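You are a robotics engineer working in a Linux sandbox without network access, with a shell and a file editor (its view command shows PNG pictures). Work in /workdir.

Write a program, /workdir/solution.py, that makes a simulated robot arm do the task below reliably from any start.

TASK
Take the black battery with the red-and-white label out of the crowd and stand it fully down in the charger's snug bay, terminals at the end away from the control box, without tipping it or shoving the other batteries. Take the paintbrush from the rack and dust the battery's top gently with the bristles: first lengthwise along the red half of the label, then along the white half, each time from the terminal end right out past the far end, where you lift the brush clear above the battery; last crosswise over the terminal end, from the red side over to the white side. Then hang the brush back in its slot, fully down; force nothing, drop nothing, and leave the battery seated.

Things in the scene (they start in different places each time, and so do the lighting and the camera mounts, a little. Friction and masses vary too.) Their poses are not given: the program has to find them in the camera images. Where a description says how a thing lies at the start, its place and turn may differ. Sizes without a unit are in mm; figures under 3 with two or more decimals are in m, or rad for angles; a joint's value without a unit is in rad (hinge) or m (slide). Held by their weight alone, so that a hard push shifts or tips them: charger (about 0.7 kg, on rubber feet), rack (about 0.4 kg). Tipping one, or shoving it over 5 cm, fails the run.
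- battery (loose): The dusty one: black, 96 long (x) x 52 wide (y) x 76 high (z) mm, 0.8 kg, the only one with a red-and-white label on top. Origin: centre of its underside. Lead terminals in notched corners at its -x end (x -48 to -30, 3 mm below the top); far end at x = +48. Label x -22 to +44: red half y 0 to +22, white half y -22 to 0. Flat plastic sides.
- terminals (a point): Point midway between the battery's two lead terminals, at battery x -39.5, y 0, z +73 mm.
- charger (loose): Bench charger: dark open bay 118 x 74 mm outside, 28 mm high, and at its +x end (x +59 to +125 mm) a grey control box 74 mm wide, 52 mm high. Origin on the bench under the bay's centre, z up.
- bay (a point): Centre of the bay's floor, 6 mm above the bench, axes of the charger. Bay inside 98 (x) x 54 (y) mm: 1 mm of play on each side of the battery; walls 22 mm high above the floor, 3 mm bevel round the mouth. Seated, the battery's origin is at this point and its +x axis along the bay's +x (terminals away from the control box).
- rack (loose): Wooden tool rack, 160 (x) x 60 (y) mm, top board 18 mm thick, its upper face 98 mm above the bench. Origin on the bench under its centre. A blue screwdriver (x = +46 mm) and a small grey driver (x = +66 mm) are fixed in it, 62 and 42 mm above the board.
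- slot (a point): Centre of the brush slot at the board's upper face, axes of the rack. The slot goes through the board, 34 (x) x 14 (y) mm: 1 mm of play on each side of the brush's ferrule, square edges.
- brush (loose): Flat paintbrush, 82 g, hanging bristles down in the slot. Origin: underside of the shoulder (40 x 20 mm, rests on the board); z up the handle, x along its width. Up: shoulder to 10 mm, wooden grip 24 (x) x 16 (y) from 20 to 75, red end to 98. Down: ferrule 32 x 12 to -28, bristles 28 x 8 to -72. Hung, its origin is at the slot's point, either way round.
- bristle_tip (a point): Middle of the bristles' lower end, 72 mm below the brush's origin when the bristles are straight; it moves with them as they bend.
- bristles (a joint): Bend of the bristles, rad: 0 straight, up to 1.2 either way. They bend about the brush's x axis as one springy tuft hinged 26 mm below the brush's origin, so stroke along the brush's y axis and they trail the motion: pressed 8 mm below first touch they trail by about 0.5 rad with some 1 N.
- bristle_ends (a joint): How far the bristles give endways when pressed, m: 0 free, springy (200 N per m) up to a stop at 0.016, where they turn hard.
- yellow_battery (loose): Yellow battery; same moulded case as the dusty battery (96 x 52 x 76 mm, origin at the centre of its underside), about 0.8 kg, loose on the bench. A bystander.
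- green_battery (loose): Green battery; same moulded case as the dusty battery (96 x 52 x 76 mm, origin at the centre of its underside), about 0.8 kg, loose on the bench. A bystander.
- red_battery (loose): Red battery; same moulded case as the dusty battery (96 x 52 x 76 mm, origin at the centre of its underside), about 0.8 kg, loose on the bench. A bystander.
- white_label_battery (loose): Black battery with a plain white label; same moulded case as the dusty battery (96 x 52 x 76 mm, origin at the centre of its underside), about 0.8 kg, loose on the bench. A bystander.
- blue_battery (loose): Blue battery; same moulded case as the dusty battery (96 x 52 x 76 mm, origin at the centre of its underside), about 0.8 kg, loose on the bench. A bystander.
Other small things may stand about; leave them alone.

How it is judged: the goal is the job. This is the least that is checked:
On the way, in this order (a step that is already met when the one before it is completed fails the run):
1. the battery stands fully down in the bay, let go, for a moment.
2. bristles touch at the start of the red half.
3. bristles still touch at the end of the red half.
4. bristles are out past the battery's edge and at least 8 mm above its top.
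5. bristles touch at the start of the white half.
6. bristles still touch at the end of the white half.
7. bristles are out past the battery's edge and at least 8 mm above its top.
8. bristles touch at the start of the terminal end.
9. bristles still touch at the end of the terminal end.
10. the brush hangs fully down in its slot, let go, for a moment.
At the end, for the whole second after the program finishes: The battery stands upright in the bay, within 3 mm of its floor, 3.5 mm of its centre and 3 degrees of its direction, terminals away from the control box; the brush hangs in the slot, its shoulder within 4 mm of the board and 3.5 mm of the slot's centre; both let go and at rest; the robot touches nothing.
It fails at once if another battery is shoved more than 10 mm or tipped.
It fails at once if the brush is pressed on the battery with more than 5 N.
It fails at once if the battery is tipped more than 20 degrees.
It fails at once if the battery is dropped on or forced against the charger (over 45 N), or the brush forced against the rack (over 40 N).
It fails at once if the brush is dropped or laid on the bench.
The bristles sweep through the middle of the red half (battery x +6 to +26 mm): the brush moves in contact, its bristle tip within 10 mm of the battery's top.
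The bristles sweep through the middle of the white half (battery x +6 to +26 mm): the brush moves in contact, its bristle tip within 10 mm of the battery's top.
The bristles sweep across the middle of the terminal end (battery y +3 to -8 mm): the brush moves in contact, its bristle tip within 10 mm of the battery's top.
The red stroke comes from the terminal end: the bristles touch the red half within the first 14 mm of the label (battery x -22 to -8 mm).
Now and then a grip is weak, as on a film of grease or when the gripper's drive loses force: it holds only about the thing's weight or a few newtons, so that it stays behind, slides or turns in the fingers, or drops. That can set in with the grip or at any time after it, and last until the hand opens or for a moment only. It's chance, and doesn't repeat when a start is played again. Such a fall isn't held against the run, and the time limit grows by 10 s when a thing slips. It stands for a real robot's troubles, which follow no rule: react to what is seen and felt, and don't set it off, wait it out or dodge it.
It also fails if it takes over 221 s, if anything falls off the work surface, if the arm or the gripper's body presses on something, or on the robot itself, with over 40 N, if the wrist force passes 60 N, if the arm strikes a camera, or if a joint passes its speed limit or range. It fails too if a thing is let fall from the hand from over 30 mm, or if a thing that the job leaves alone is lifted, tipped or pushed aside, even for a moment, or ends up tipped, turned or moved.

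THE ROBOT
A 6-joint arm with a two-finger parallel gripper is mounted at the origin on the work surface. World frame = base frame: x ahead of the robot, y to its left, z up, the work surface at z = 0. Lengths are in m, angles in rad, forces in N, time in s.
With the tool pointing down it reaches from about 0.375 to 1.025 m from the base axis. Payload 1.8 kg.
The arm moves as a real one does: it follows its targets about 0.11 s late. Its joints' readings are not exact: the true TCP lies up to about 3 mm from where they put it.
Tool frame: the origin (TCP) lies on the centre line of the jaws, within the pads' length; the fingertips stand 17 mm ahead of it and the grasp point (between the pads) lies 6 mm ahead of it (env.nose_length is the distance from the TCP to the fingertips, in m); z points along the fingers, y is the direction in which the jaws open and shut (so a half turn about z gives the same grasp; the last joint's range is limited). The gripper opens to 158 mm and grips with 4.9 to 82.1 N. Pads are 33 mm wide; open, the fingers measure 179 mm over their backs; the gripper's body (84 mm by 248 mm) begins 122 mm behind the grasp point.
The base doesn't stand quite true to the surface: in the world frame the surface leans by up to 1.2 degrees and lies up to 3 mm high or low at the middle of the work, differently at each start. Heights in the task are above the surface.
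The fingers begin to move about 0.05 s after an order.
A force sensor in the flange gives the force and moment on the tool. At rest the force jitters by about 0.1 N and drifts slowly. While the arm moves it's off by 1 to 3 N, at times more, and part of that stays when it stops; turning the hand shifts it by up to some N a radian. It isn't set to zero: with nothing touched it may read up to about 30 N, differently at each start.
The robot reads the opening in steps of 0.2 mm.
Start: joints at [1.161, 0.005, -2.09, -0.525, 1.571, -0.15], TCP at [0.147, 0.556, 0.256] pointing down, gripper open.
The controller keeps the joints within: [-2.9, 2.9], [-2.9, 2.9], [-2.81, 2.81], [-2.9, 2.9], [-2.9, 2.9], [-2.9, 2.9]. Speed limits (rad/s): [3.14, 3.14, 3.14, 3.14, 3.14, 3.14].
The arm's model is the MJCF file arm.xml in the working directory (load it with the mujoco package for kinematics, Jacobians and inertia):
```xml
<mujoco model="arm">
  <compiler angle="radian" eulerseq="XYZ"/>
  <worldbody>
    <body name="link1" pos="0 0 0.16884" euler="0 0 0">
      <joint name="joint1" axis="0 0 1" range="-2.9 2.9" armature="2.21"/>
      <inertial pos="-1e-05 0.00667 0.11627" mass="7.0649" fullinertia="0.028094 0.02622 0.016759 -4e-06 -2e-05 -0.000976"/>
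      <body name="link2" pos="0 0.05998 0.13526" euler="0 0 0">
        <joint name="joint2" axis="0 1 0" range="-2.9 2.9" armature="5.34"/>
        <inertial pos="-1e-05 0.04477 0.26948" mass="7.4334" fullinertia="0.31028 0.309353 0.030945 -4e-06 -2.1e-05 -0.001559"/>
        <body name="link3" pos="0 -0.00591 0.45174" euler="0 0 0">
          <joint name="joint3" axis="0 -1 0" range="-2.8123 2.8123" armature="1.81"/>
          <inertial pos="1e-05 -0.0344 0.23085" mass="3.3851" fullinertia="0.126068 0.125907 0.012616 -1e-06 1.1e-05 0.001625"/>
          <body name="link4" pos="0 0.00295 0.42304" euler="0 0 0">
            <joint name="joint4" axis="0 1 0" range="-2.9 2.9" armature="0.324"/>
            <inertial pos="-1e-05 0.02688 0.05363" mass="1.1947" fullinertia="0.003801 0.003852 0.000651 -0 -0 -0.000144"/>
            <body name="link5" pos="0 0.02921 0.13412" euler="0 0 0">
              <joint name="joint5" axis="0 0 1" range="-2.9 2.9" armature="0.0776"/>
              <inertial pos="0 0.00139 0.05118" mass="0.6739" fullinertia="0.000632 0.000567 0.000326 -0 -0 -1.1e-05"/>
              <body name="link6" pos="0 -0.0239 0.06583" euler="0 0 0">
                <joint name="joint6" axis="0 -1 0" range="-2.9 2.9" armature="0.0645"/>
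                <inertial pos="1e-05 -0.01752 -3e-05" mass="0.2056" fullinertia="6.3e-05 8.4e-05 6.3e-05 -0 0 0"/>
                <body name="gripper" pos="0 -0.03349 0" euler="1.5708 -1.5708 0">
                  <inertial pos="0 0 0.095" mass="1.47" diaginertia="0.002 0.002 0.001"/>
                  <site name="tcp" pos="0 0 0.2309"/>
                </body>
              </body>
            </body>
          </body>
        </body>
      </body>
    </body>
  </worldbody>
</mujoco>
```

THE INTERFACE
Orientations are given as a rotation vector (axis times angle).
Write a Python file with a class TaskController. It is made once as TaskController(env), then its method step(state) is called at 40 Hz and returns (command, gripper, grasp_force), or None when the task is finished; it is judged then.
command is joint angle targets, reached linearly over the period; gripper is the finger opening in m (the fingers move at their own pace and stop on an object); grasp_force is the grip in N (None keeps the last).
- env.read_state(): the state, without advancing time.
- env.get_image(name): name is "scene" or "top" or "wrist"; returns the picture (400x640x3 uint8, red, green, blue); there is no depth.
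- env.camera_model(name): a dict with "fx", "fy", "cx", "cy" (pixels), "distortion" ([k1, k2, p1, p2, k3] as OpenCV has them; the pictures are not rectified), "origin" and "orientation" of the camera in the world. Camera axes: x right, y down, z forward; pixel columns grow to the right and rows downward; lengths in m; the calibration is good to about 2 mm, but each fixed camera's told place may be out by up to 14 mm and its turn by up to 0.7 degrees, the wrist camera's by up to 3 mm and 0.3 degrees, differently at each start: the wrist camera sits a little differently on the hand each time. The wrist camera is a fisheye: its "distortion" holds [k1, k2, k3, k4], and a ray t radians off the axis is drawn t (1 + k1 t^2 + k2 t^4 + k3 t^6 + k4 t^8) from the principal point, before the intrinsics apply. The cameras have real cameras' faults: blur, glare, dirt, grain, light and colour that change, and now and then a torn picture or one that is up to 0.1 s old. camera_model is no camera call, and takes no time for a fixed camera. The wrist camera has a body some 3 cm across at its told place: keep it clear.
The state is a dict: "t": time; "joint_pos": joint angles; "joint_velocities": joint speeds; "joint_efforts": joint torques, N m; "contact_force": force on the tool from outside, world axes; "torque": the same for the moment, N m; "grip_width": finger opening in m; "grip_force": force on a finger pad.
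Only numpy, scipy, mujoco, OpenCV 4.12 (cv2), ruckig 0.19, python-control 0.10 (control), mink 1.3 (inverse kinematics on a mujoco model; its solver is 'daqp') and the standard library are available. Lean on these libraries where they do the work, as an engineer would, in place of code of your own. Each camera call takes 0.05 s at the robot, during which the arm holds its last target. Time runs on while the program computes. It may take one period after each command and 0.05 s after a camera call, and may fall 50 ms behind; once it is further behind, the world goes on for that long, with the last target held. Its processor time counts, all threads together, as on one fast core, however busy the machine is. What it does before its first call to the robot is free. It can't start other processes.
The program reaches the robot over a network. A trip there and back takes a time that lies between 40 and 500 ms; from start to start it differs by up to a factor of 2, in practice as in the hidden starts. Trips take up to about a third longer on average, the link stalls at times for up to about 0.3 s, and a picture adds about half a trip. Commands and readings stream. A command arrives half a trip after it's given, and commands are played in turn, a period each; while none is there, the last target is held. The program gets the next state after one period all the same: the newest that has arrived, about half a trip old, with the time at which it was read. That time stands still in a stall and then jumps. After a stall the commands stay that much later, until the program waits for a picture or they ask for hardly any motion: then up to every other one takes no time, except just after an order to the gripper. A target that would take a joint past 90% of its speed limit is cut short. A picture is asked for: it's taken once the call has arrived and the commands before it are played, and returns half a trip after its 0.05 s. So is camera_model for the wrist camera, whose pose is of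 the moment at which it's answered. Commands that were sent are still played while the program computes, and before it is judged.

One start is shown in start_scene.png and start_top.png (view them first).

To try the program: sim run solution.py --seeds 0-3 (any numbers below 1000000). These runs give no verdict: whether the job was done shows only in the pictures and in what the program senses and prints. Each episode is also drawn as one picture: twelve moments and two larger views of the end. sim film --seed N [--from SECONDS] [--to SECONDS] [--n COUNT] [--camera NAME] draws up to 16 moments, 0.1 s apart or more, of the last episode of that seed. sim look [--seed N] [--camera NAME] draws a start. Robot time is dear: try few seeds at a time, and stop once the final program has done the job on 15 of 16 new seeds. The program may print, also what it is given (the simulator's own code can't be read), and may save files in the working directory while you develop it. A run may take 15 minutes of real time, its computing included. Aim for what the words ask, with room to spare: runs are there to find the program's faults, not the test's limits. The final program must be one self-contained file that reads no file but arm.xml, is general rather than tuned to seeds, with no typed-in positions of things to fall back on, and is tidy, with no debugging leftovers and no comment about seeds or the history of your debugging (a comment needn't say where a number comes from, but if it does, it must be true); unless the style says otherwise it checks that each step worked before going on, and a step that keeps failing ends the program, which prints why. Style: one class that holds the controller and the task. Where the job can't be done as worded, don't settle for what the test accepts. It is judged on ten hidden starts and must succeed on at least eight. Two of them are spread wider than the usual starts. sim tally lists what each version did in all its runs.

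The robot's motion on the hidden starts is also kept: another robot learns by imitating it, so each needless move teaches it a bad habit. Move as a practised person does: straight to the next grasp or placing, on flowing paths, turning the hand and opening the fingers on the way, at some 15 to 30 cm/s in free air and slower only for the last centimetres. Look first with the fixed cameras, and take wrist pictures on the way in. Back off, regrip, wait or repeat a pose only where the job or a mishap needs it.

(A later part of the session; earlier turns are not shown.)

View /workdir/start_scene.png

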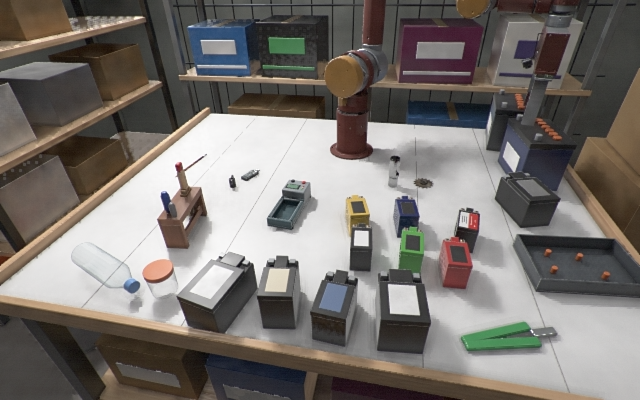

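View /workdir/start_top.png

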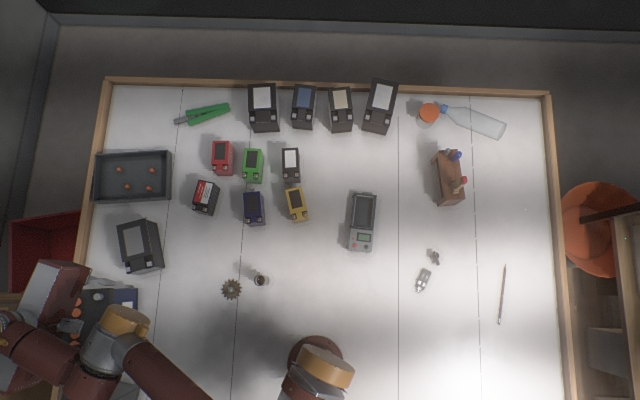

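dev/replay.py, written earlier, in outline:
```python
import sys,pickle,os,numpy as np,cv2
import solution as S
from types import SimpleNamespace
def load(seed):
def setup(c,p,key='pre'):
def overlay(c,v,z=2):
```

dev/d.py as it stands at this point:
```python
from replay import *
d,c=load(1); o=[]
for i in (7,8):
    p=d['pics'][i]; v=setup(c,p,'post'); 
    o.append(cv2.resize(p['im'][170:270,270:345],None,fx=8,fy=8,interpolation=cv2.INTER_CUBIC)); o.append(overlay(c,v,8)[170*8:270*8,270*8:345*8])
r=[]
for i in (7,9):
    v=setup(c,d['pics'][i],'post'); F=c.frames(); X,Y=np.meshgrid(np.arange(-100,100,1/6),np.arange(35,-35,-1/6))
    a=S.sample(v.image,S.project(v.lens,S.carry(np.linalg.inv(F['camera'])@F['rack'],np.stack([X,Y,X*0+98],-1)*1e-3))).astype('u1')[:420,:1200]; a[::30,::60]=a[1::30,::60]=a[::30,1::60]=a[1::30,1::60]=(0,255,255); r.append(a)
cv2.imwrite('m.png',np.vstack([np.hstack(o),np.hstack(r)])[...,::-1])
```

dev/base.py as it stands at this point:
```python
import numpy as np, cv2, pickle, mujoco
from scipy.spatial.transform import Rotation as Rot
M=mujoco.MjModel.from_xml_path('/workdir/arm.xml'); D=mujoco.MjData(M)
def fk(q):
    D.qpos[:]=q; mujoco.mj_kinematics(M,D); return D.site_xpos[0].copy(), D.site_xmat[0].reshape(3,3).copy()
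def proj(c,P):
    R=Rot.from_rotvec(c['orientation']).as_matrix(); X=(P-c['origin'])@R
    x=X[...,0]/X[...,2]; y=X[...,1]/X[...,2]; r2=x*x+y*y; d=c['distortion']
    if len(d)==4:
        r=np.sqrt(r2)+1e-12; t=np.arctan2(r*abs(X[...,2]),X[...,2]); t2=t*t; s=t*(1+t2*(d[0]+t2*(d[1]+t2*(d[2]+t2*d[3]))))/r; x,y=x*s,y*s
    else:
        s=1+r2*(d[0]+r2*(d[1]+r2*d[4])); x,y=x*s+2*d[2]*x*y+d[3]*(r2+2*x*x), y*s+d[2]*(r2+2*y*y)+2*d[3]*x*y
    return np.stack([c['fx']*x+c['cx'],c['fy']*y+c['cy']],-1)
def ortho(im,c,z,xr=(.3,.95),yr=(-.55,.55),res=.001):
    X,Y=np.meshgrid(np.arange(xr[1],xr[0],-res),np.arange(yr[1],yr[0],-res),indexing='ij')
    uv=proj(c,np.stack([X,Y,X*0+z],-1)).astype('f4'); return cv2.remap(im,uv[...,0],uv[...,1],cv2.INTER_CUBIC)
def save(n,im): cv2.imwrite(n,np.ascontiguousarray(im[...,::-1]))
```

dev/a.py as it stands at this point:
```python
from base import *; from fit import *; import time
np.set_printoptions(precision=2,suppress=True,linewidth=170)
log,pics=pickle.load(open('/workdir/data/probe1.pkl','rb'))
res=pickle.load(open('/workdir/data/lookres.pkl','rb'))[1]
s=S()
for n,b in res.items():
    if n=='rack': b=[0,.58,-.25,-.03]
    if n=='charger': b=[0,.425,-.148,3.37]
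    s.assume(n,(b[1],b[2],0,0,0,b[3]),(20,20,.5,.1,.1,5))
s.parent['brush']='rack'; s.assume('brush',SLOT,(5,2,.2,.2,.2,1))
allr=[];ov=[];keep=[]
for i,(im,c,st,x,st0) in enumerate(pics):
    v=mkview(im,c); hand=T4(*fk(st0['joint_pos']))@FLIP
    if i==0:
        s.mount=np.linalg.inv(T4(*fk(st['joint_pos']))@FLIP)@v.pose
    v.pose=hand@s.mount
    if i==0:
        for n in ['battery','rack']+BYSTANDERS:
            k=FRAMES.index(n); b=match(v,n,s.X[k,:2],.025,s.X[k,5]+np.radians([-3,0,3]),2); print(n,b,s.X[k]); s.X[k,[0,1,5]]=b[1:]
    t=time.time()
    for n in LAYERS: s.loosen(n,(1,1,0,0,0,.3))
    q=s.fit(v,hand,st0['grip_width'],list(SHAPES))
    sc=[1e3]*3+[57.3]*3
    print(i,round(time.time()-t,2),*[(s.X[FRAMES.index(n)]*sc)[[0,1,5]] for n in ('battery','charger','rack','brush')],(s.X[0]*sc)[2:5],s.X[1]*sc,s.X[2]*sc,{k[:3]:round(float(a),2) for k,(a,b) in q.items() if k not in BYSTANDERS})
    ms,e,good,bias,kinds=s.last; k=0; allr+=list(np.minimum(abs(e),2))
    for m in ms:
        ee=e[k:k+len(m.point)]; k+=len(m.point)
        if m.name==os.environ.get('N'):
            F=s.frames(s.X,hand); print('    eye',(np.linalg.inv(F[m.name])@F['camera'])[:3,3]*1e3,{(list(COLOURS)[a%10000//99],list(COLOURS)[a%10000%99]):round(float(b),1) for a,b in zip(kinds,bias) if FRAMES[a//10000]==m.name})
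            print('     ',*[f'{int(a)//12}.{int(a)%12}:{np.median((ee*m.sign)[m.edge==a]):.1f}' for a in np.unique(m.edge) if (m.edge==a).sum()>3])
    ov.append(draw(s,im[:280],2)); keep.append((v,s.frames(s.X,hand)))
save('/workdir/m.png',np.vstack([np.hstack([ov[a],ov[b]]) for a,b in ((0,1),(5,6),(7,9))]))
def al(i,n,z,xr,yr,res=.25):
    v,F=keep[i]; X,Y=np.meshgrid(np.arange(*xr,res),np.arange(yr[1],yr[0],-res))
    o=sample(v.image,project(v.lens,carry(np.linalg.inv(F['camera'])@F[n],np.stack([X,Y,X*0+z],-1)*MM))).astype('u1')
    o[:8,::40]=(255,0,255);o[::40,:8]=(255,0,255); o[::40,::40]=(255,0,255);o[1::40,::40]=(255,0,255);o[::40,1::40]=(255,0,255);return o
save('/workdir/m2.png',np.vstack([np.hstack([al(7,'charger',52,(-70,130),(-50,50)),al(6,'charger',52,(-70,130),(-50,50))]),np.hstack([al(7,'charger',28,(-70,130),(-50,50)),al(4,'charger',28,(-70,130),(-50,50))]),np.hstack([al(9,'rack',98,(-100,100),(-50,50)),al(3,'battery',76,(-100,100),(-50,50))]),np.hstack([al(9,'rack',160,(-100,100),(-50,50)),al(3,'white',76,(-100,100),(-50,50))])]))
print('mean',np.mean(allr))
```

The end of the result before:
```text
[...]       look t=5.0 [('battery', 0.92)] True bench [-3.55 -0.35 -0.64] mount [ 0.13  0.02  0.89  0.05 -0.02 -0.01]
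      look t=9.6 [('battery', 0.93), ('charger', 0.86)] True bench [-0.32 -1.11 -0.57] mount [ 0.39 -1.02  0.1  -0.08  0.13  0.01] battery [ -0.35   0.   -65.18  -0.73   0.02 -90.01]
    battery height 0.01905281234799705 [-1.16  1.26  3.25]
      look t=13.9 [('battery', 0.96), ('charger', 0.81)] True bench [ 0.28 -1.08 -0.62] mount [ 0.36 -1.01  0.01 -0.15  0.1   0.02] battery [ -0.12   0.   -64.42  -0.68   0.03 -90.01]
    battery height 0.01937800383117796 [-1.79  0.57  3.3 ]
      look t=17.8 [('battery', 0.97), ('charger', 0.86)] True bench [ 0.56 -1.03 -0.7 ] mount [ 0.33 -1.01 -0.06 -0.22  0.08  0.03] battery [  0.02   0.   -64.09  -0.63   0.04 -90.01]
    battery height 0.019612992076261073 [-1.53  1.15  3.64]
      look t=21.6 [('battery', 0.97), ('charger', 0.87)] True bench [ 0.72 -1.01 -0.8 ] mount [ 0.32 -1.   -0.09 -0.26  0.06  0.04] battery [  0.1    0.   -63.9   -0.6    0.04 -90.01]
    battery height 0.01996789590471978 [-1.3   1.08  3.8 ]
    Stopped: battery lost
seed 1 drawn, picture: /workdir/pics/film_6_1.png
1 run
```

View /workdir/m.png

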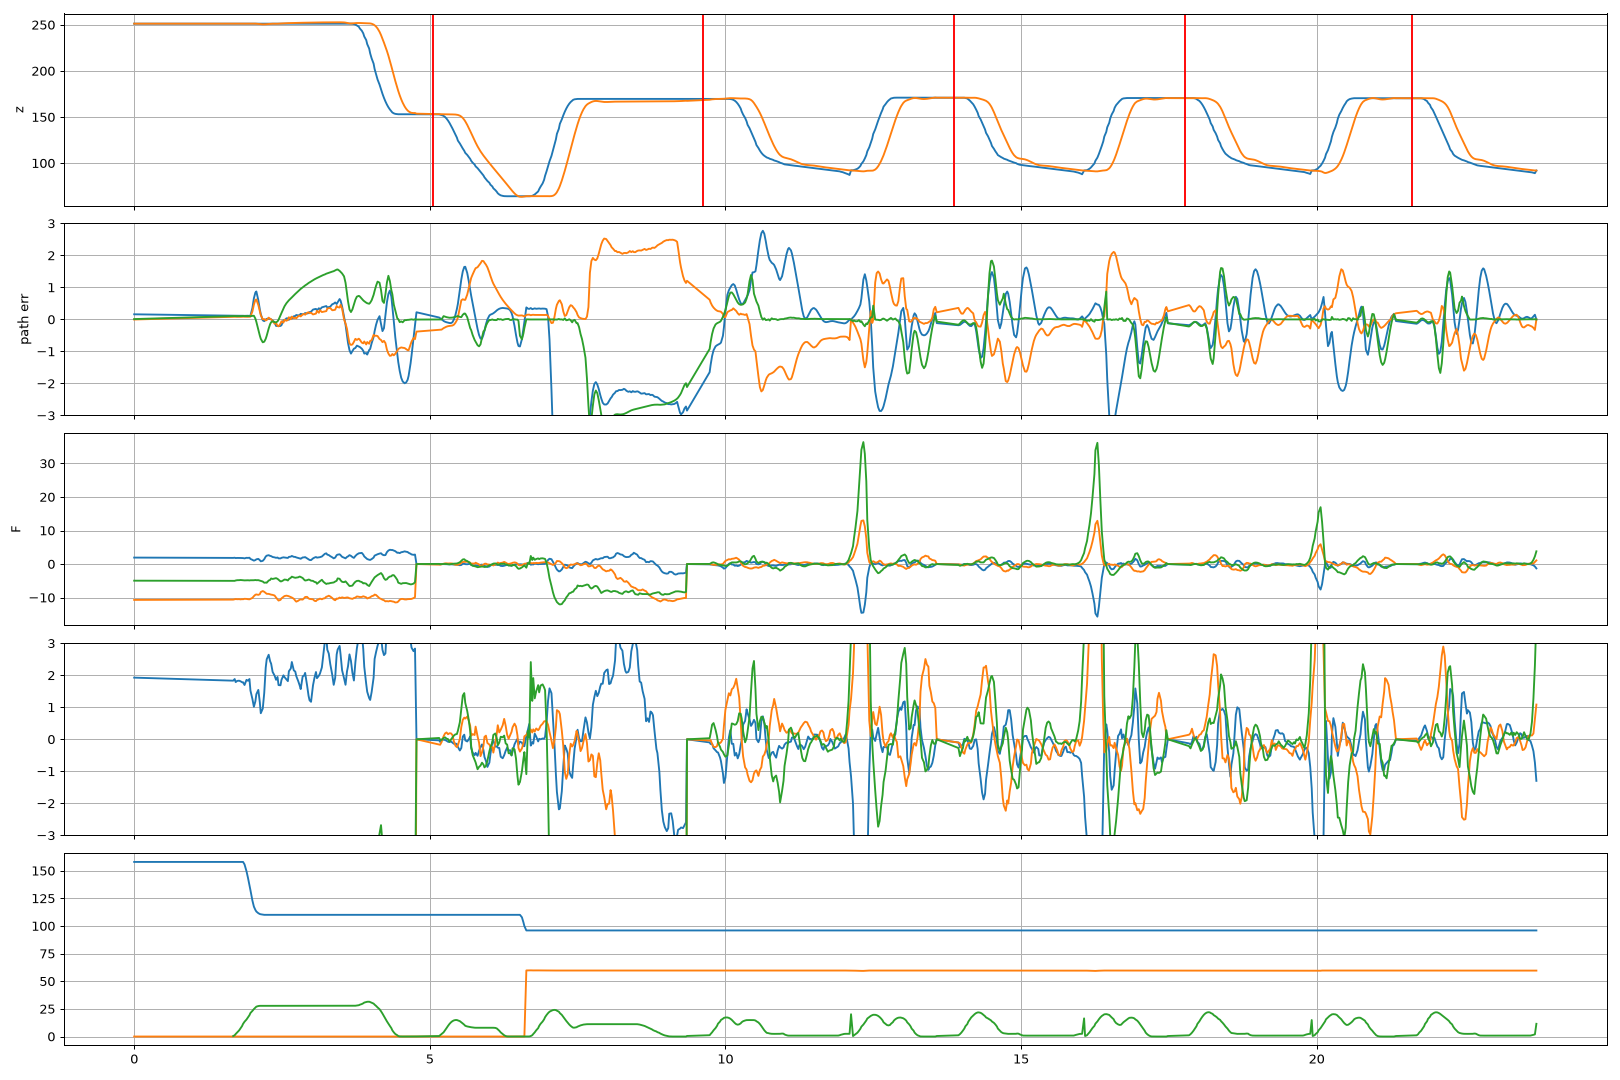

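```bash
cd /workdir; cat > dev/d.py <<'E'
from replay import *
d,c=load(1); L=d['log']
for k,t0 in ((1,12.3),(2,16.25),(3,20.05)):
    p=d['pics'][k]; v=setup(c,p,'post'); base=L[(L[:,0]>t0-.8)&(L[:,0]<t0-.45),16:22].mean(0)
    for r in L[(L[:,0]>t0-.35)&(L[:,0]<t0+.15)]:
        w=r[16:22]-base; c.hand=S.matrix(r[7:13]); F=c.frames(); B=F['battery']; fl=(c.hand@S.shift(z=.2309))[:3,3]
        f=B[:3,:3].T@w[:3]; m=B[:3,:3].T@(w[3:]+np.cross(fl-B[:3,3],w[:3]))
        if f[2]>2: print(round(r[0],2),f,m,'at',np.array([-m[1],m[0]])/f[2]*1e3,'rel',S.pose_of(np.linalg.inv(F['charger'])@B)/S.MM_DEG)
    print()
p=d['pics'][1]; v=setup(c,p,'post'); save([overlay(c,v,7)[100*7:270*7,210*7:450*7]],1)
E
python dev/d.py
```

View /workdir/m.png

```text
12.08 [ 0.34 -0.63  2.14] [-0.02 -0.16 -0.06] at [77.08 -9.85] rel [ 0.15  0.62 25.23  0.03  0.01 -0.08]
12.1 [ 0.62 -1.4   3.12] [ 0.11 -0.25 -0.08] at [79.16 35.25] rel [ 0.13  0.68 25.16  0.04  0.01 -0.08]
12.12 [ 1.13 -1.8   5.06] [ 0.01 -0.34 -0.13] at [68.13  1.82] rel [ 0.1   0.79 25.06  0.06  0.02 -0.1 ]
12.16 [ 2.21 -3.43  8.43] [ 0.14 -0.49 -0.2 ] at [57.96 17.01] rel [ 0.05  0.91 24.92  0.08  0.02 -0.12]
12.18 [ 3.39 -4.34 10.46] [ 0.18 -0.43 -0.26] at [41.47 17.32] rel [ 0.02  0.97 24.84  0.1   0.03 -0.13]
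12.2 [ 4.45 -6.42 14.65] [ 0.32 -0.73 -0.36] at [49.54 21.93] rel [-0.03  1.09 24.71  0.13  0.04 -0.15]
12.23 [  7.55 -10.18  23.46] [ 0.46 -1.   -0.56] at [42.67 19.53] rel [-0.13  1.29 24.51  0.18  0.05 -0.2 ]
12.26 [  9.86 -13.7   31.42] [ 0.58 -1.4  -0.73] at [44.7  18.46] rel [-0.21  1.46 24.35  0.23  0.07 -0.24]
12.28 [ 11.66 -15.68  36.61] [ 0.59 -1.56 -0.89] at [42.56 16.09] rel [-0.31  1.65 24.19  0.29  0.09 -0.27]
12.3 [ 10.62 -15.08  36.07] [ 0.81 -1.51 -0.72] at [41.89 22.34] rel [-0.5   1.87 24.1   0.34  0.12 -0.21]
12.33 [  9.28 -13.68  38.4 ] [ 0.57 -1.74 -0.77] at [45.37 14.74] rel [-1.01  2.58 23.99  0.41  0.18 -0.24]
12.36 [ 6.22 -9.21 25.82] [ 0.19 -1.43 -0.61] at [55.51  7.25] rel [-1.13  2.84 24.13  0.38  0.19 -0.23]
12.38 [ 2.35 -2.69 11.04] [ 0.04 -0.39 -0.23] at [35.75  3.58] rel [-1.01  2.62 24.42  0.34  0.21 -0.14]
12.4 [0.05 0.9  3.02] [-0.05  0.02  0.02] at [ -6.85 -15.48] rel [-0.85  2.28 24.6   0.3   0.19 -0.02]

16.02 [ 0.45 -0.59  2.14] [ 0.02 -0.07 -0.04] at [33.74  9.16] rel [-0.05  0.23 25.6   0.02  0.01 -0.02]
16.03 [ 1.36 -0.92  2.82] [ 0.04  0.07 -0.06] at [-23.99  13.28] rel [-0.07  0.3  25.53  0.03  0.01 -0.03]
16.07 [ 1.8  -1.85  5.06] [ 0.06 -0.11 -0.12] at [22.53 12.25] rel [-0.12  0.43 25.39  0.05  0.01 -0.04]
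16.08 [ 1.96 -2.07  6.46] [-0.03 -0.27 -0.16] at [41.61 -4.58] rel [-0.14  0.49 25.32  0.07  0.02 -0.05]
16.12 [ 2.97 -3.56  9.46] [ 0.08 -0.39 -0.24] at [41.76  8.43] rel [-0.18  0.59 25.19  0.09  0.02 -0.07]
16.13 [ 3.75 -4.5  11.34] [ 0.16 -0.42 -0.27] at [37.09 13.81] rel [-0.2   0.65 25.13  0.11  0.03 -0.08]
16.16 [ 4.55 -6.03 14.8 ] [ 0.2  -0.68 -0.36] at [45.87 13.72] rel [-0.24  0.75 25.03  0.13  0.03 -0.1 ]
16.18 [ 6.16 -8.29 19.72] [ 0.33 -0.86 -0.49] at [43.69 16.5 ] rel [-0.3   0.87 24.92  0.16  0.04 -0.13]
16.21 [  8.3  -10.54  25.66] [ 0.28 -1.1  -0.63] at [42.69 10.8 ] rel [-0.37  1.01 24.78  0.2   0.06 -0.16]
16.24 [ 11.47 -15.44  36.26] [ 0.55 -1.59 -0.86] at [43.86 15.09] rel [-0.48  1.24 24.58  0.27  0.08 -0.22]
16.26 [ 12.56 -17.    41.26] [ 0.59 -1.78 -0.97] at [43.19 14.34] rel [-0.53  1.33 24.48  0.3   0.09 -0.24]
16.29 [ 10.31 -14.18  32.41] [ 0.48 -1.64 -0.8 ] at [50.66 14.67] rel [-0.48  1.3  24.47  0.27  0.08 -0.2 ]
16.32 [ 4.79 -6.71 16.45] [ 0.35 -0.78 -0.33] at [47.29 21.12] rel [-0.52  1.28 24.72  0.25  0.12 -0.1 ]
16.34 [ 2.9  -3.05  9.18] [-0.01 -0.42 -0.22] at [45.81 -0.76] rel [-0.46  1.16 24.97  0.2   0.12 -0.08]
16.37 [ 0.9  -0.33  3.66] [-0.04 -0.15 -0.08] at [ 41.16 -11.84] rel [-0.35  0.92 25.24  0.17  0.1  -0.01]

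19.89 [ 1.09 -1.9   3.56] [ 0.17 -0.16 -0.1 ] at [44.98 47.6 ] rel [-0.1   0.35 25.71  0.03  0.02 -0.04]
19.92 [ 1.74 -2.34  5.98] [ 0.09 -0.24 -0.15] at [39.84 14.87] rel [-0.14  0.45 25.61  0.05  0.03 -0.06]
19.93 [ 2.29 -2.95  7.33] [ 0.11 -0.27 -0.18] at [37.32 14.84] rel [-0.17  0.5  25.55  0.06  0.03 -0.07]
19.97 [ 2.9  -4.65 10.42] [ 0.29 -0.51 -0.25] at [49.19 27.46] rel [-0.21  0.59 25.42  0.09  0.03 -0.08]
19.98 [ 3.83 -5.27 12.2 ] [ 0.26 -0.49 -0.29] at [40.33 21.45] rel [-0.23  0.65 25.37  0.1   0.04 -0.09]
20.02 [ 5.08 -6.92 16.18] [ 0.27 -0.69 -0.39] at [42.48 16.47] rel [-0.28  0.77 25.25  0.13  0.05 -0.12]
20.03 [ 6.06 -7.97 18.9 ] [ 0.29 -0.79 -0.47] at [41.74 15.42] rel [-0.31  0.83 25.19  0.15  0.05 -0.13]
20.07 [ 6.05 -7.64 16.92] [ 0.3  -0.51 -0.32] at [30.19 17.99] rel [-0.49  0.72 24.89  0.13  0.09 -0.09]
20.09 [ 1.61 -1.62  2.99] [ 0.    0.06 -0.01] at [-21.27   0.4 ] rel [-0.72  0.47 24.43  0.09  0.12  0.01]
```

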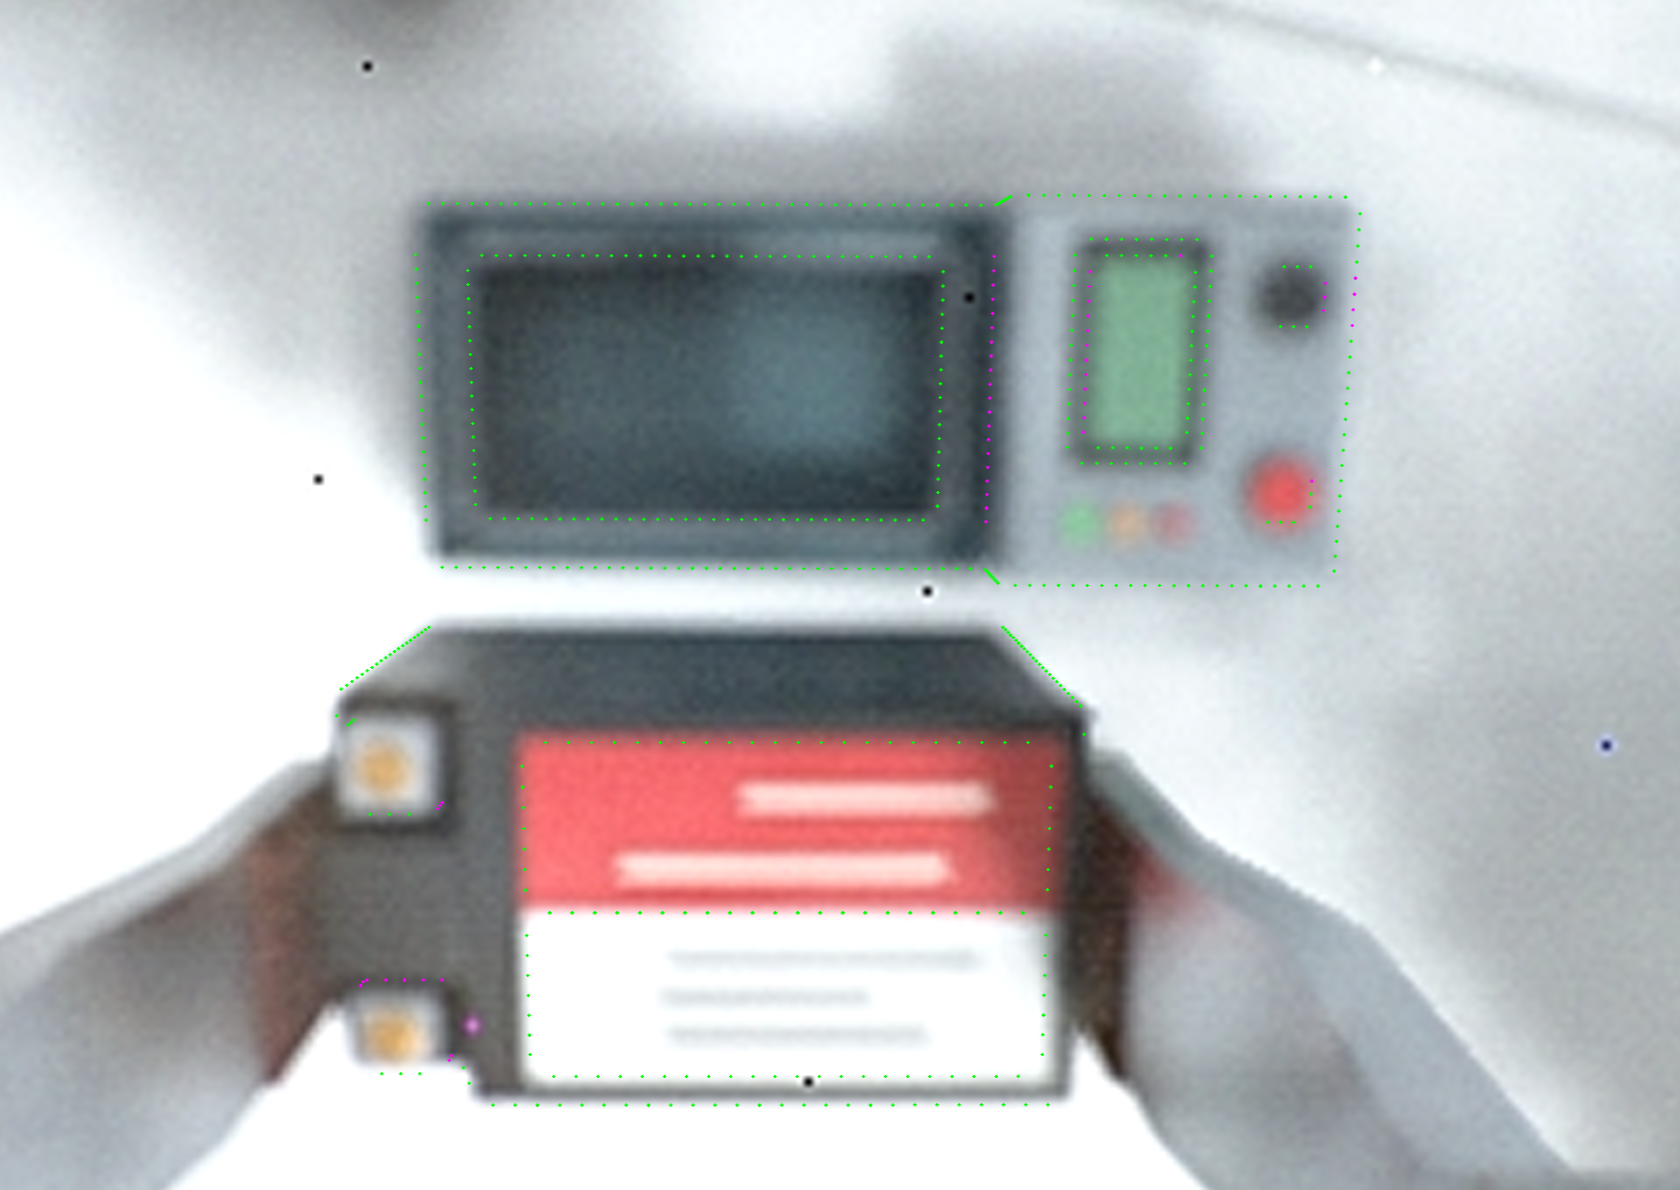

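```bash
cd /workdir; cat > dev/d.py <<'E'
from replay import *
from base import fk
from scipy.ndimage import gaussian_filter1d as gf
log,pics=pickle.load(open('/workdir/data/probe1.pkl','rb'))
t=np.array([l[0]['t'] for l in log]); F=np.array([l[0]['contact_force'] for l in log]); T=np.array([l[0]['torque'] for l in log])
hp=lambda x:gf(x,2,axis=0)-gf(x,12,axis=0)
F,T=hp(F),hp(T); k=np.hypot(F[:,0],F[:,1])>1.2
print('lever',np.sum(T[k,0]*F[k,1]-T[k,1]*F[k,0])/np.sum(F[k,:2]**2),k.sum())
d,c=load(1)
import matplotlib; matplotlib.use('Agg'); import matplotlib.pyplot as plt
f,a=plt.subplots(2,4,figsize=(20,10)); a=a.ravel(); names=list(S.COLOURS); ax={}
p=d['pics'][4]; setup(c,p,'post'); keep=c.mean.copy()
setup(c,d['pics'][0],'post'); c.mean[:2]=keep[:2]; 
for n in ('charger',): c.local(n)[:]=keep[S.FRAMES.index(n)]
c.rough=set(S.LAYERS)-{'battery','charger'}
for im,cam,st,x,st0 in pics[:14]:
    c.sense(st0); im=im.astype('f4'); v=SimpleNamespace(image=im,light=255*(im/255)**2.2,lens=c.wrist_lens)
    c.assume('sway',0,(.5,.5,.5,.1,.1,.1))
    for n in S.LAYERS: c.loosen(n,(1,1,0,0,0,.3))
    c.pin(v); use=[n for n in S.LAYERS if n not in c.rough]; c.fit(v,use); print(c.local('bench')/S.MM_DEG,c.local('mount')/S.MM_DEG)
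    Fr=c.frames(); c.arrange(Fr,c.width)
    for n in use:
        e=c.find_edges(v,Fr,n,3)
        if not e: continue
        px=S.project(v.lens,S.carry(np.linalg.inv(Fr['camera'])@Fr[n],e['point'])); r=np.sum((e['target']-px)*e['normal'],1)
        hi=S.sample(im,(e['target']+3*e['normal'])[None])[0]; lo=S.sample(im,(e['target']-3*e['normal'])[None])[0]
        sg=np.sign(hi.sum(1)-lo.sum(1)); lev=np.maximum(hi,lo).max(1)
        for ed in np.unique(e['edge']):
            m=(e['edge']==ed)&e['found']
            if m.sum()>7:
                pr=int(np.median(e['pair'][m])); key=(names[pr//len(names)],names[pr%len(names)]); ax.setdefault(key,[]).append((np.median(lev[m]),np.median(-sg[m]*r[m])))
for i,(k,v) in enumerate(sorted(ax.items(),key=lambda kv:-len(kv[1]))[:16]):
    v=np.array(v); a[i%8].plot(*v.T,'o',label=str(k)); a[i%8].legend(); a[i%8].grid(True); a[i%8].set_ylim(-2,2.5)
plt.tight_layout(); plt.savefig('m.png',dpi=80)
E
python dev/d.py
```

View /workdir/m.png

```text
lever 0.08854016236276518 83
[ 0.   -0.   -0.79 -0.58  0.07  0.  ] [ 0.54 -2.58  0.28 -0.17 -0.16  0.03]
[-0.    0.   -1.28 -0.53  0.39  0.  ] [ 1.3  -2.19  0.39 -0.12 -0.05  0.02]
[-0.    0.   -1.56 -0.37  0.44  0.  ] [ 2.2  -1.63  0.46 -0.01  0.01  0.01]
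[-0.    0.   -1.56 -0.4   0.38  0.  ] [ 2.29 -1.23  0.46 -0.02 -0.07  0.05]
[-0.    0.   -1.11 -0.56  0.38  0.  ] [ 1.99 -1.12  0.35 -0.08 -0.07 -0.13]
[-0.    0.   -0.9  -0.57  0.36  0.  ] [ 1.99 -1.21  0.3  -0.12 -0.06 -0.15]
[-0.    0.   -0.83 -0.59  0.44  0.  ] [ 1.92 -1.28  0.24 -0.11  0.01 -0.08]
[-0.    0.   -0.8  -0.46  0.46  0.  ] [ 1.8  -0.97  0.21 -0.04 -0.06 -0.1 ]
[-0.    0.   -0.79 -0.47  0.43  0.  ] [ 1.85 -0.94  0.21 -0.04 -0.06 -0.16]
[-0.    0.   -0.74 -0.49  0.38  0.  ] [ 1.85 -0.93  0.19 -0.07 -0.08 -0.14]
[-0.    0.   -0.77 -0.51  0.4   0.  ] [ 1.68 -0.92  0.18 -0.07 -0.03 -0.18]
[-0.    0.   -0.76 -0.52  0.42  0.  ] [ 1.66 -0.95  0.17 -0.06 -0.02 -0.18]
[-0.    0.   -0.76 -0.53  0.44  0.  ] [ 1.5  -1.02  0.17 -0.08  0.   -0.22]
[-0.    0.   -0.63 -0.52  0.43 -0.  ] [ 1.32 -0.93  0.14 -0.09 -0.01 -0.34]
```

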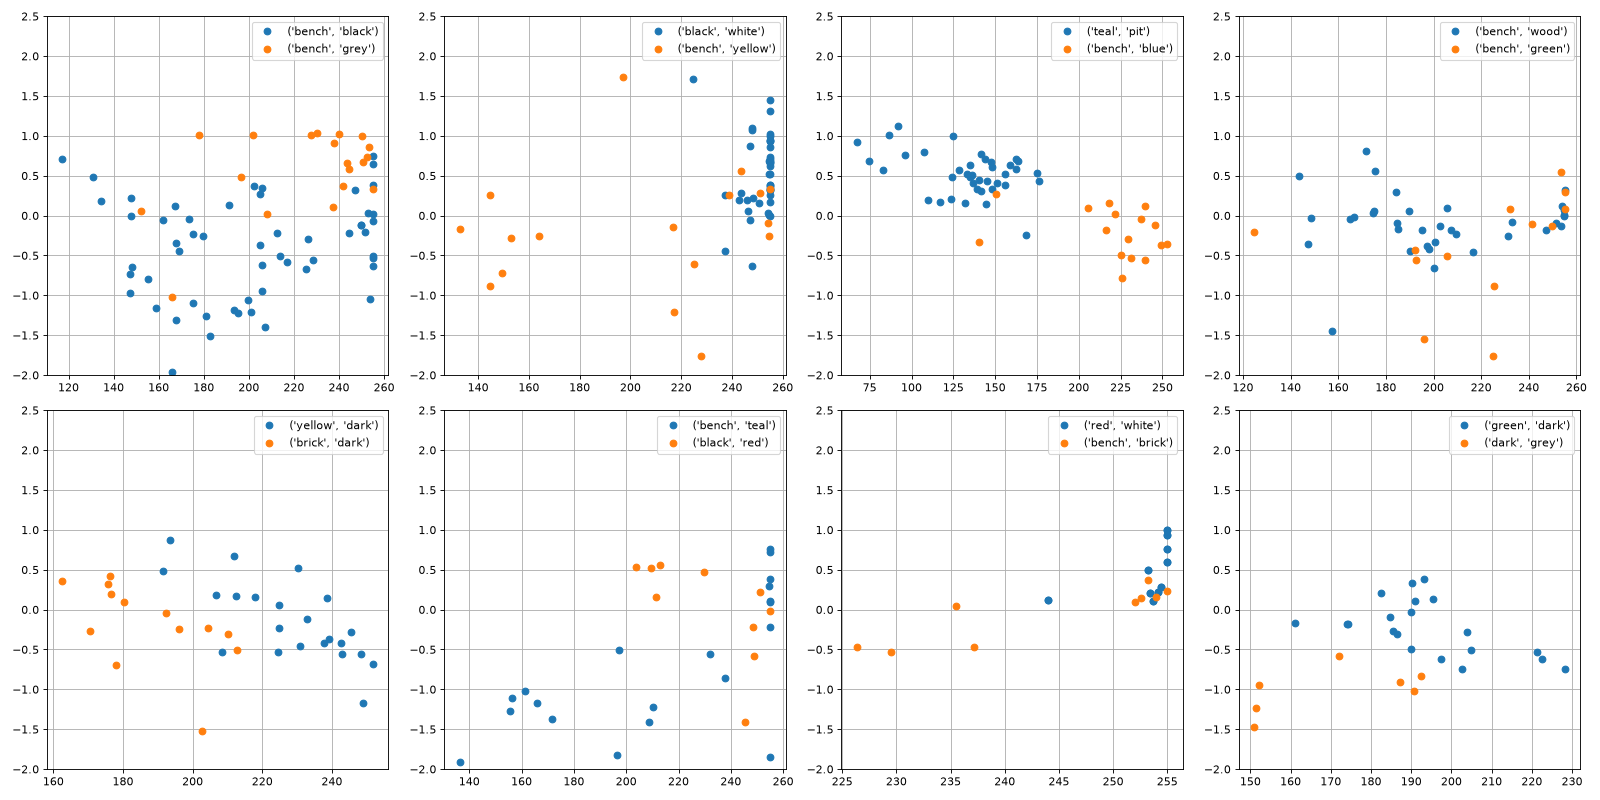

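```bash
cd /workdir; cat > dev/d.py <<'E'
from replay import *
log,pics=pickle.load(open('/workdir/data/probe1.pkl','rb'))
for gam in (.5,1,1.5,2.2):
  d,c=load(1); names=list(S.COLOURS); ax={}
  p=d['pics'][4]; setup(c,p,'post'); keep=c.mean.copy()
  setup(c,d['pics'][0],'post'); c.mean[:2]=keep[:2]; c.local('charger')[:]=keep[S.FRAMES.index('charger')]
  c.assume('bench',np.array([0,0,-.7,-.5,.4,0])*S.MM_DEG,(0,0,.1,.03,.03,0))
  c.rough=set(S.LAYERS)-{'battery','charger'}
  for im,cam,st,x,st0 in pics[:14]:
    c.sense(st0); im=im.astype('f4'); v=SimpleNamespace(image=im,light=255*(im/255)**gam,lens=c.wrist_lens)
    c.assume('sway',0,(.5,.5,.5,.1,.1,.1))
    for n in S.LAYERS: c.loosen(n,(1,1,0,0,0,.3))
    c.pin(v); use=[n for n in S.LAYERS if n not in c.rough]; c.fit(v,use)
    Fr=c.frames(); c.arrange(Fr,c.width)
    for n in use:
        e=c.find_edges(v,Fr,n,3)
        if not e: continue
        px=S.project(v.lens,S.carry(np.linalg.inv(Fr['camera'])@Fr[n],e['point'])); r=np.sum((e['target']-px)*e['normal'],1)
        hi=S.sample(im,(e['target']+3*e['normal'])[None])[0]; lo=S.sample(im,(e['target']-3*e['normal'])[None])[0]
        sg=np.sign(hi.sum(1)-lo.sum(1)); lev=np.maximum(hi,lo).min(1); con=abs(np.log(hi.sum(1)/lo.sum(1)))
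        for ed in np.unique(e['edge']):
            m=(e['edge']==ed)&e['found']
            if m.sum()>7:
                pr=int(np.median(e['pair'][m])); key=(names[pr//len(names)],names[pr%len(names)]); ax.setdefault(key,[]).append((np.median(lev[m]),np.median(-sg[m]*r[m]),np.median(con[m])))
  print('gamma',gam)
  for k,v in sorted(ax.items(),key=lambda kv:-len(kv[1]))[:14]:
    v=np.array(v); s=np.clip((v[:,0]-225)/30,0,1); A=np.c_[np.ones(len(v)),s]; b=np.linalg.solve(A.T@A+np.diag([0,.3]),A.T@v[:,1])
    print('  ',k,len(v),f'mean {np.median(v[:,1]):.2f} sd {v[:,1].std():.2f} | with saturation {b} sd {(v[:,1]-A@b).std():.2f} contrast {np.median(v[:,2]):.2f}')
E
python dev/d.py
```

```text
gamma 0.5
   ('bench', 'black') 59 mean 0.24 sd 0.95 | with saturation [-0.09  0.72] sd 0.92 contrast 0.50
   ('black', 'white') 41 mean 1.87 sd 0.54 | with saturation [ 2.15 -0.6 ] sd 0.50 contrast 1.01
   ('teal', 'pit') 39 mean 0.80 sd 0.32 | with saturation [0.82 0.  ] sd 0.32 contrast 0.46
   ('bench', 'wood') 36 mean 0.52 sd 0.62 | with saturation [ 0.47 -0.02] sd 0.62 contrast 0.66
   ('bench', 'teal') 24 mean -0.22 sd 0.96 | with saturation [-0.67  1.52] sd 0.74 contrast 0.53
   ('yellow', 'dark') 21 mean 0.98 sd 0.34 | with saturation [1.15 0.  ] sd 0.34 contrast 0.87
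   ('red', 'white') 20 mean 0.70 sd 0.26 | with saturation [0.15 0.59] sd 0.22 contrast 0.33
   ('green', 'dark') 20 mean 0.79 sd 0.30 | with saturation [0.77 0.  ] sd 0.30 contrast 0.53
   ('bench', 'grey') 19 mean 0.91 sd 0.51 | with saturation [0.69 0.35] sd 0.50 contrast 0.30
   ('bench', 'yellow') 17 mean 0.31 sd 0.49 | with saturation [ 0.38 -0.13] sd 0.49 contrast 0.21
   ('bench', 'blue') 16 mean 1.00 sd 0.55 | with saturation [ 1.01 -0.19] sd 0.55 contrast 0.96
   ('bench', 'green') 13 mean 0.48 sd 0.83 | with saturation [0.46 0.76] sd 0.79 contrast 0.76
   ('brick', 'dark') 13 mean 0.86 sd 0.29 | with saturation [0.86 0.  ] sd 0.29 contrast 0.33
   ('black', 'red') 10 mean 1.24 sd 1.07 | with saturation [0.84 0.  ] sd 1.07 contrast 0.33
gamma 1
   ('bench', 'black') 58 mean 0.03 sd 0.86 | with saturation [-0.32  0.67] sd 0.83 contrast 0.53
   ('black', 'white') 42 mean 1.68 sd 0.50 | with saturation [ 1.84 -0.48] sd 0.47 contrast 1.11
   ('teal', 'pit') 39 mean 0.74 sd 0.28 | with saturation [0.75 0.  ] sd 0.28 contrast 0.47
   ('bench', 'wood') 37 mean 0.30 sd 0.50 | with saturation [0.23 0.02] sd 0.50 contrast 0.67
   ('bench', 'teal') 24 mean -0.62 sd 0.88 | with saturation [-1.    1.41] sd 0.66 contrast 0.53
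   ('yellow', 'dark') 21 mean 0.63 sd 0.42 | with saturation [0.79 0.  ] sd 0.42 contrast 0.89
   ('red', 'white') 20 mean 0.61 sd 0.21 | with saturation [0.14 0.57] sd 0.17 contrast 0.33
   ('green', 'dark') 20 mean 0.53 sd 0.31 | with saturation [0.44 0.  ] sd 0.31 contrast 0.55
   ('bench', 'grey') 19 mean 0.87 sd 0.54 | with saturation [0.64 0.14] sd 0.54 contrast 0.30
   ('bench', 'yellow') 17 mean 0.04 sd 0.63 | with saturation [0.17 0.05] sd 0.63 contrast 0.21
   ('bench', 'blue') 16 mean 0.64 sd 0.46 | with saturation [ 0.71 -0.32] sd 0.45 contrast 0.96
   ('bench', 'green') 13 mean 0.35 sd 0.80 | with saturation [0.05 0.94] sd 0.73 contrast 0.78
   ('brick', 'dark') 13 mean 0.57 sd 0.29 | with saturation [0.58 0.  ] sd 0.29 contrast 0.34
   ('black', 'red') 10 mean 1.06 sd 0.89 | with saturation [0.77 0.  ] sd 0.89 contrast 0.37
gamma 1.5
   ('bench', 'black') 58 mean -0.15 sd 0.75 | with saturation [-0.47  0.61] sd 0.72 contrast 0.52
   ('black', 'white') 42 mean 1.06 sd 0.46 | with saturation [ 1.23 -0.13] sd 0.46 contrast 1.14
   ('teal', 'pit') 39 mean 0.66 sd 0.25 | with saturation [0.65 0.  ] sd 0.25 contrast 0.47
   ('bench', 'wood') 36 mean -0.02 sd 0.44 | with saturation [-0.05  0.21] sd 0.44 contrast 0.68
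   ('bench', 'teal') 24 mean -0.93 sd 0.91 | with saturation [-1.11  1.3 ] sd 0.71 contrast 0.53
   ('yellow', 'dark') 21 mean 0.25 sd 0.48 | with saturation [0.4 0. ] sd 0.48 contrast 0.91
   ('red', 'white') 20 mean 0.53 sd 0.23 | with saturation [-0.01  0.66] sd 0.17 contrast 0.34
   ('green', 'dark') 20 mean 0.20 sd 0.33 | with saturation [0.14 0.  ] sd 0.33 contrast 0.54
   ('bench', 'grey') 19 mean 0.78 sd 0.48 | with saturation [0.58 0.11] sd 0.48 contrast 0.30
   ('bench', 'blue') 16 mean 0.28 sd 0.30 | with saturation [ 0.21 -0.44] sd 0.29 contrast 0.88
   ('bench', 'yellow') 15 mean -0.03 sd 0.75 | with saturation [-0.12  0.3 ] sd 0.74 contrast 0.20
   ('bench', 'green') 13 mean -0.06 sd 0.65 | with saturation [-0.43  1.11] sd 0.48 contrast 0.74
   ('brick', 'dark') 13 mean 0.35 sd 0.29 | with saturation [0.31 0.  ] sd 0.29 contrast 0.35
   ('black', 'red') 10 mean 0.75 sd 0.70 | with saturation [0.54 0.  ] sd 0.70 contrast 0.39
gamma 2.2
   ('bench', 'black') 57 mean -0.35 sd 0.65 | with saturation [-0.61  0.57] sd 0.62 contrast 0.49
   ('black', 'white') 42 mean 0.47 sd 0.45 | with saturation [0.33 0.3 ] sd 0.44 contrast 1.08
   ('teal', 'pit') 39 mean 0.50 sd 0.27 | with saturation [0.52 0.  ] sd 0.27 contrast 0.48
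   ('bench', 'wood') 35 mean -0.19 sd 0.52 | with saturation [-0.36  0.45] sd 0.49 contrast 0.68
   ('yellow', 'dark') 22 mean -0.27 sd 0.48 | with saturation [-0.16  0.  ] sd 0.48 contrast 0.91
   ('bench', 'teal') 21 mean -1.00 sd 0.91 | with saturation [-1.31  1.49] sd 0.59 contrast 0.54
   ('red', 'white') 20 mean 0.37 sd 0.32 | with saturation [-0.26  0.86] sd 0.24 contrast 0.34
   ('green', 'dark') 20 mean -0.24 sd 0.36 | with saturation [-0.24  0.  ] sd 0.36 contrast 0.54
   ('bench', 'grey') 19 mean 0.66 sd 0.51 | with saturation [0.48 0.18] sd 0.50 contrast 0.29
   ('bench', 'yellow') 16 mean -0.18 sd 0.70 | with saturation [-0.15  0.24] sd 0.69 contrast 0.18
   ('bench', 'blue') 16 mean -0.25 sd 0.28 | with saturation [-0.22 -0.11] sd 0.28 contrast 0.81
   ('bench', 'green') 13 mean -0.33 sd 0.65 | with saturation [-0.66  0.96] sd 0.50 contrast 0.65
   ('brick', 'dark') 13 mean -0.21 sd 0.49 | with saturation [-0.17  0.  ] sd 0.49 contrast 0.36
   ('black', 'red') 10 mean 0.18 sd 0.58 | with saturation [0.02 0.  ] sd 0.58 contrast 0.42
```

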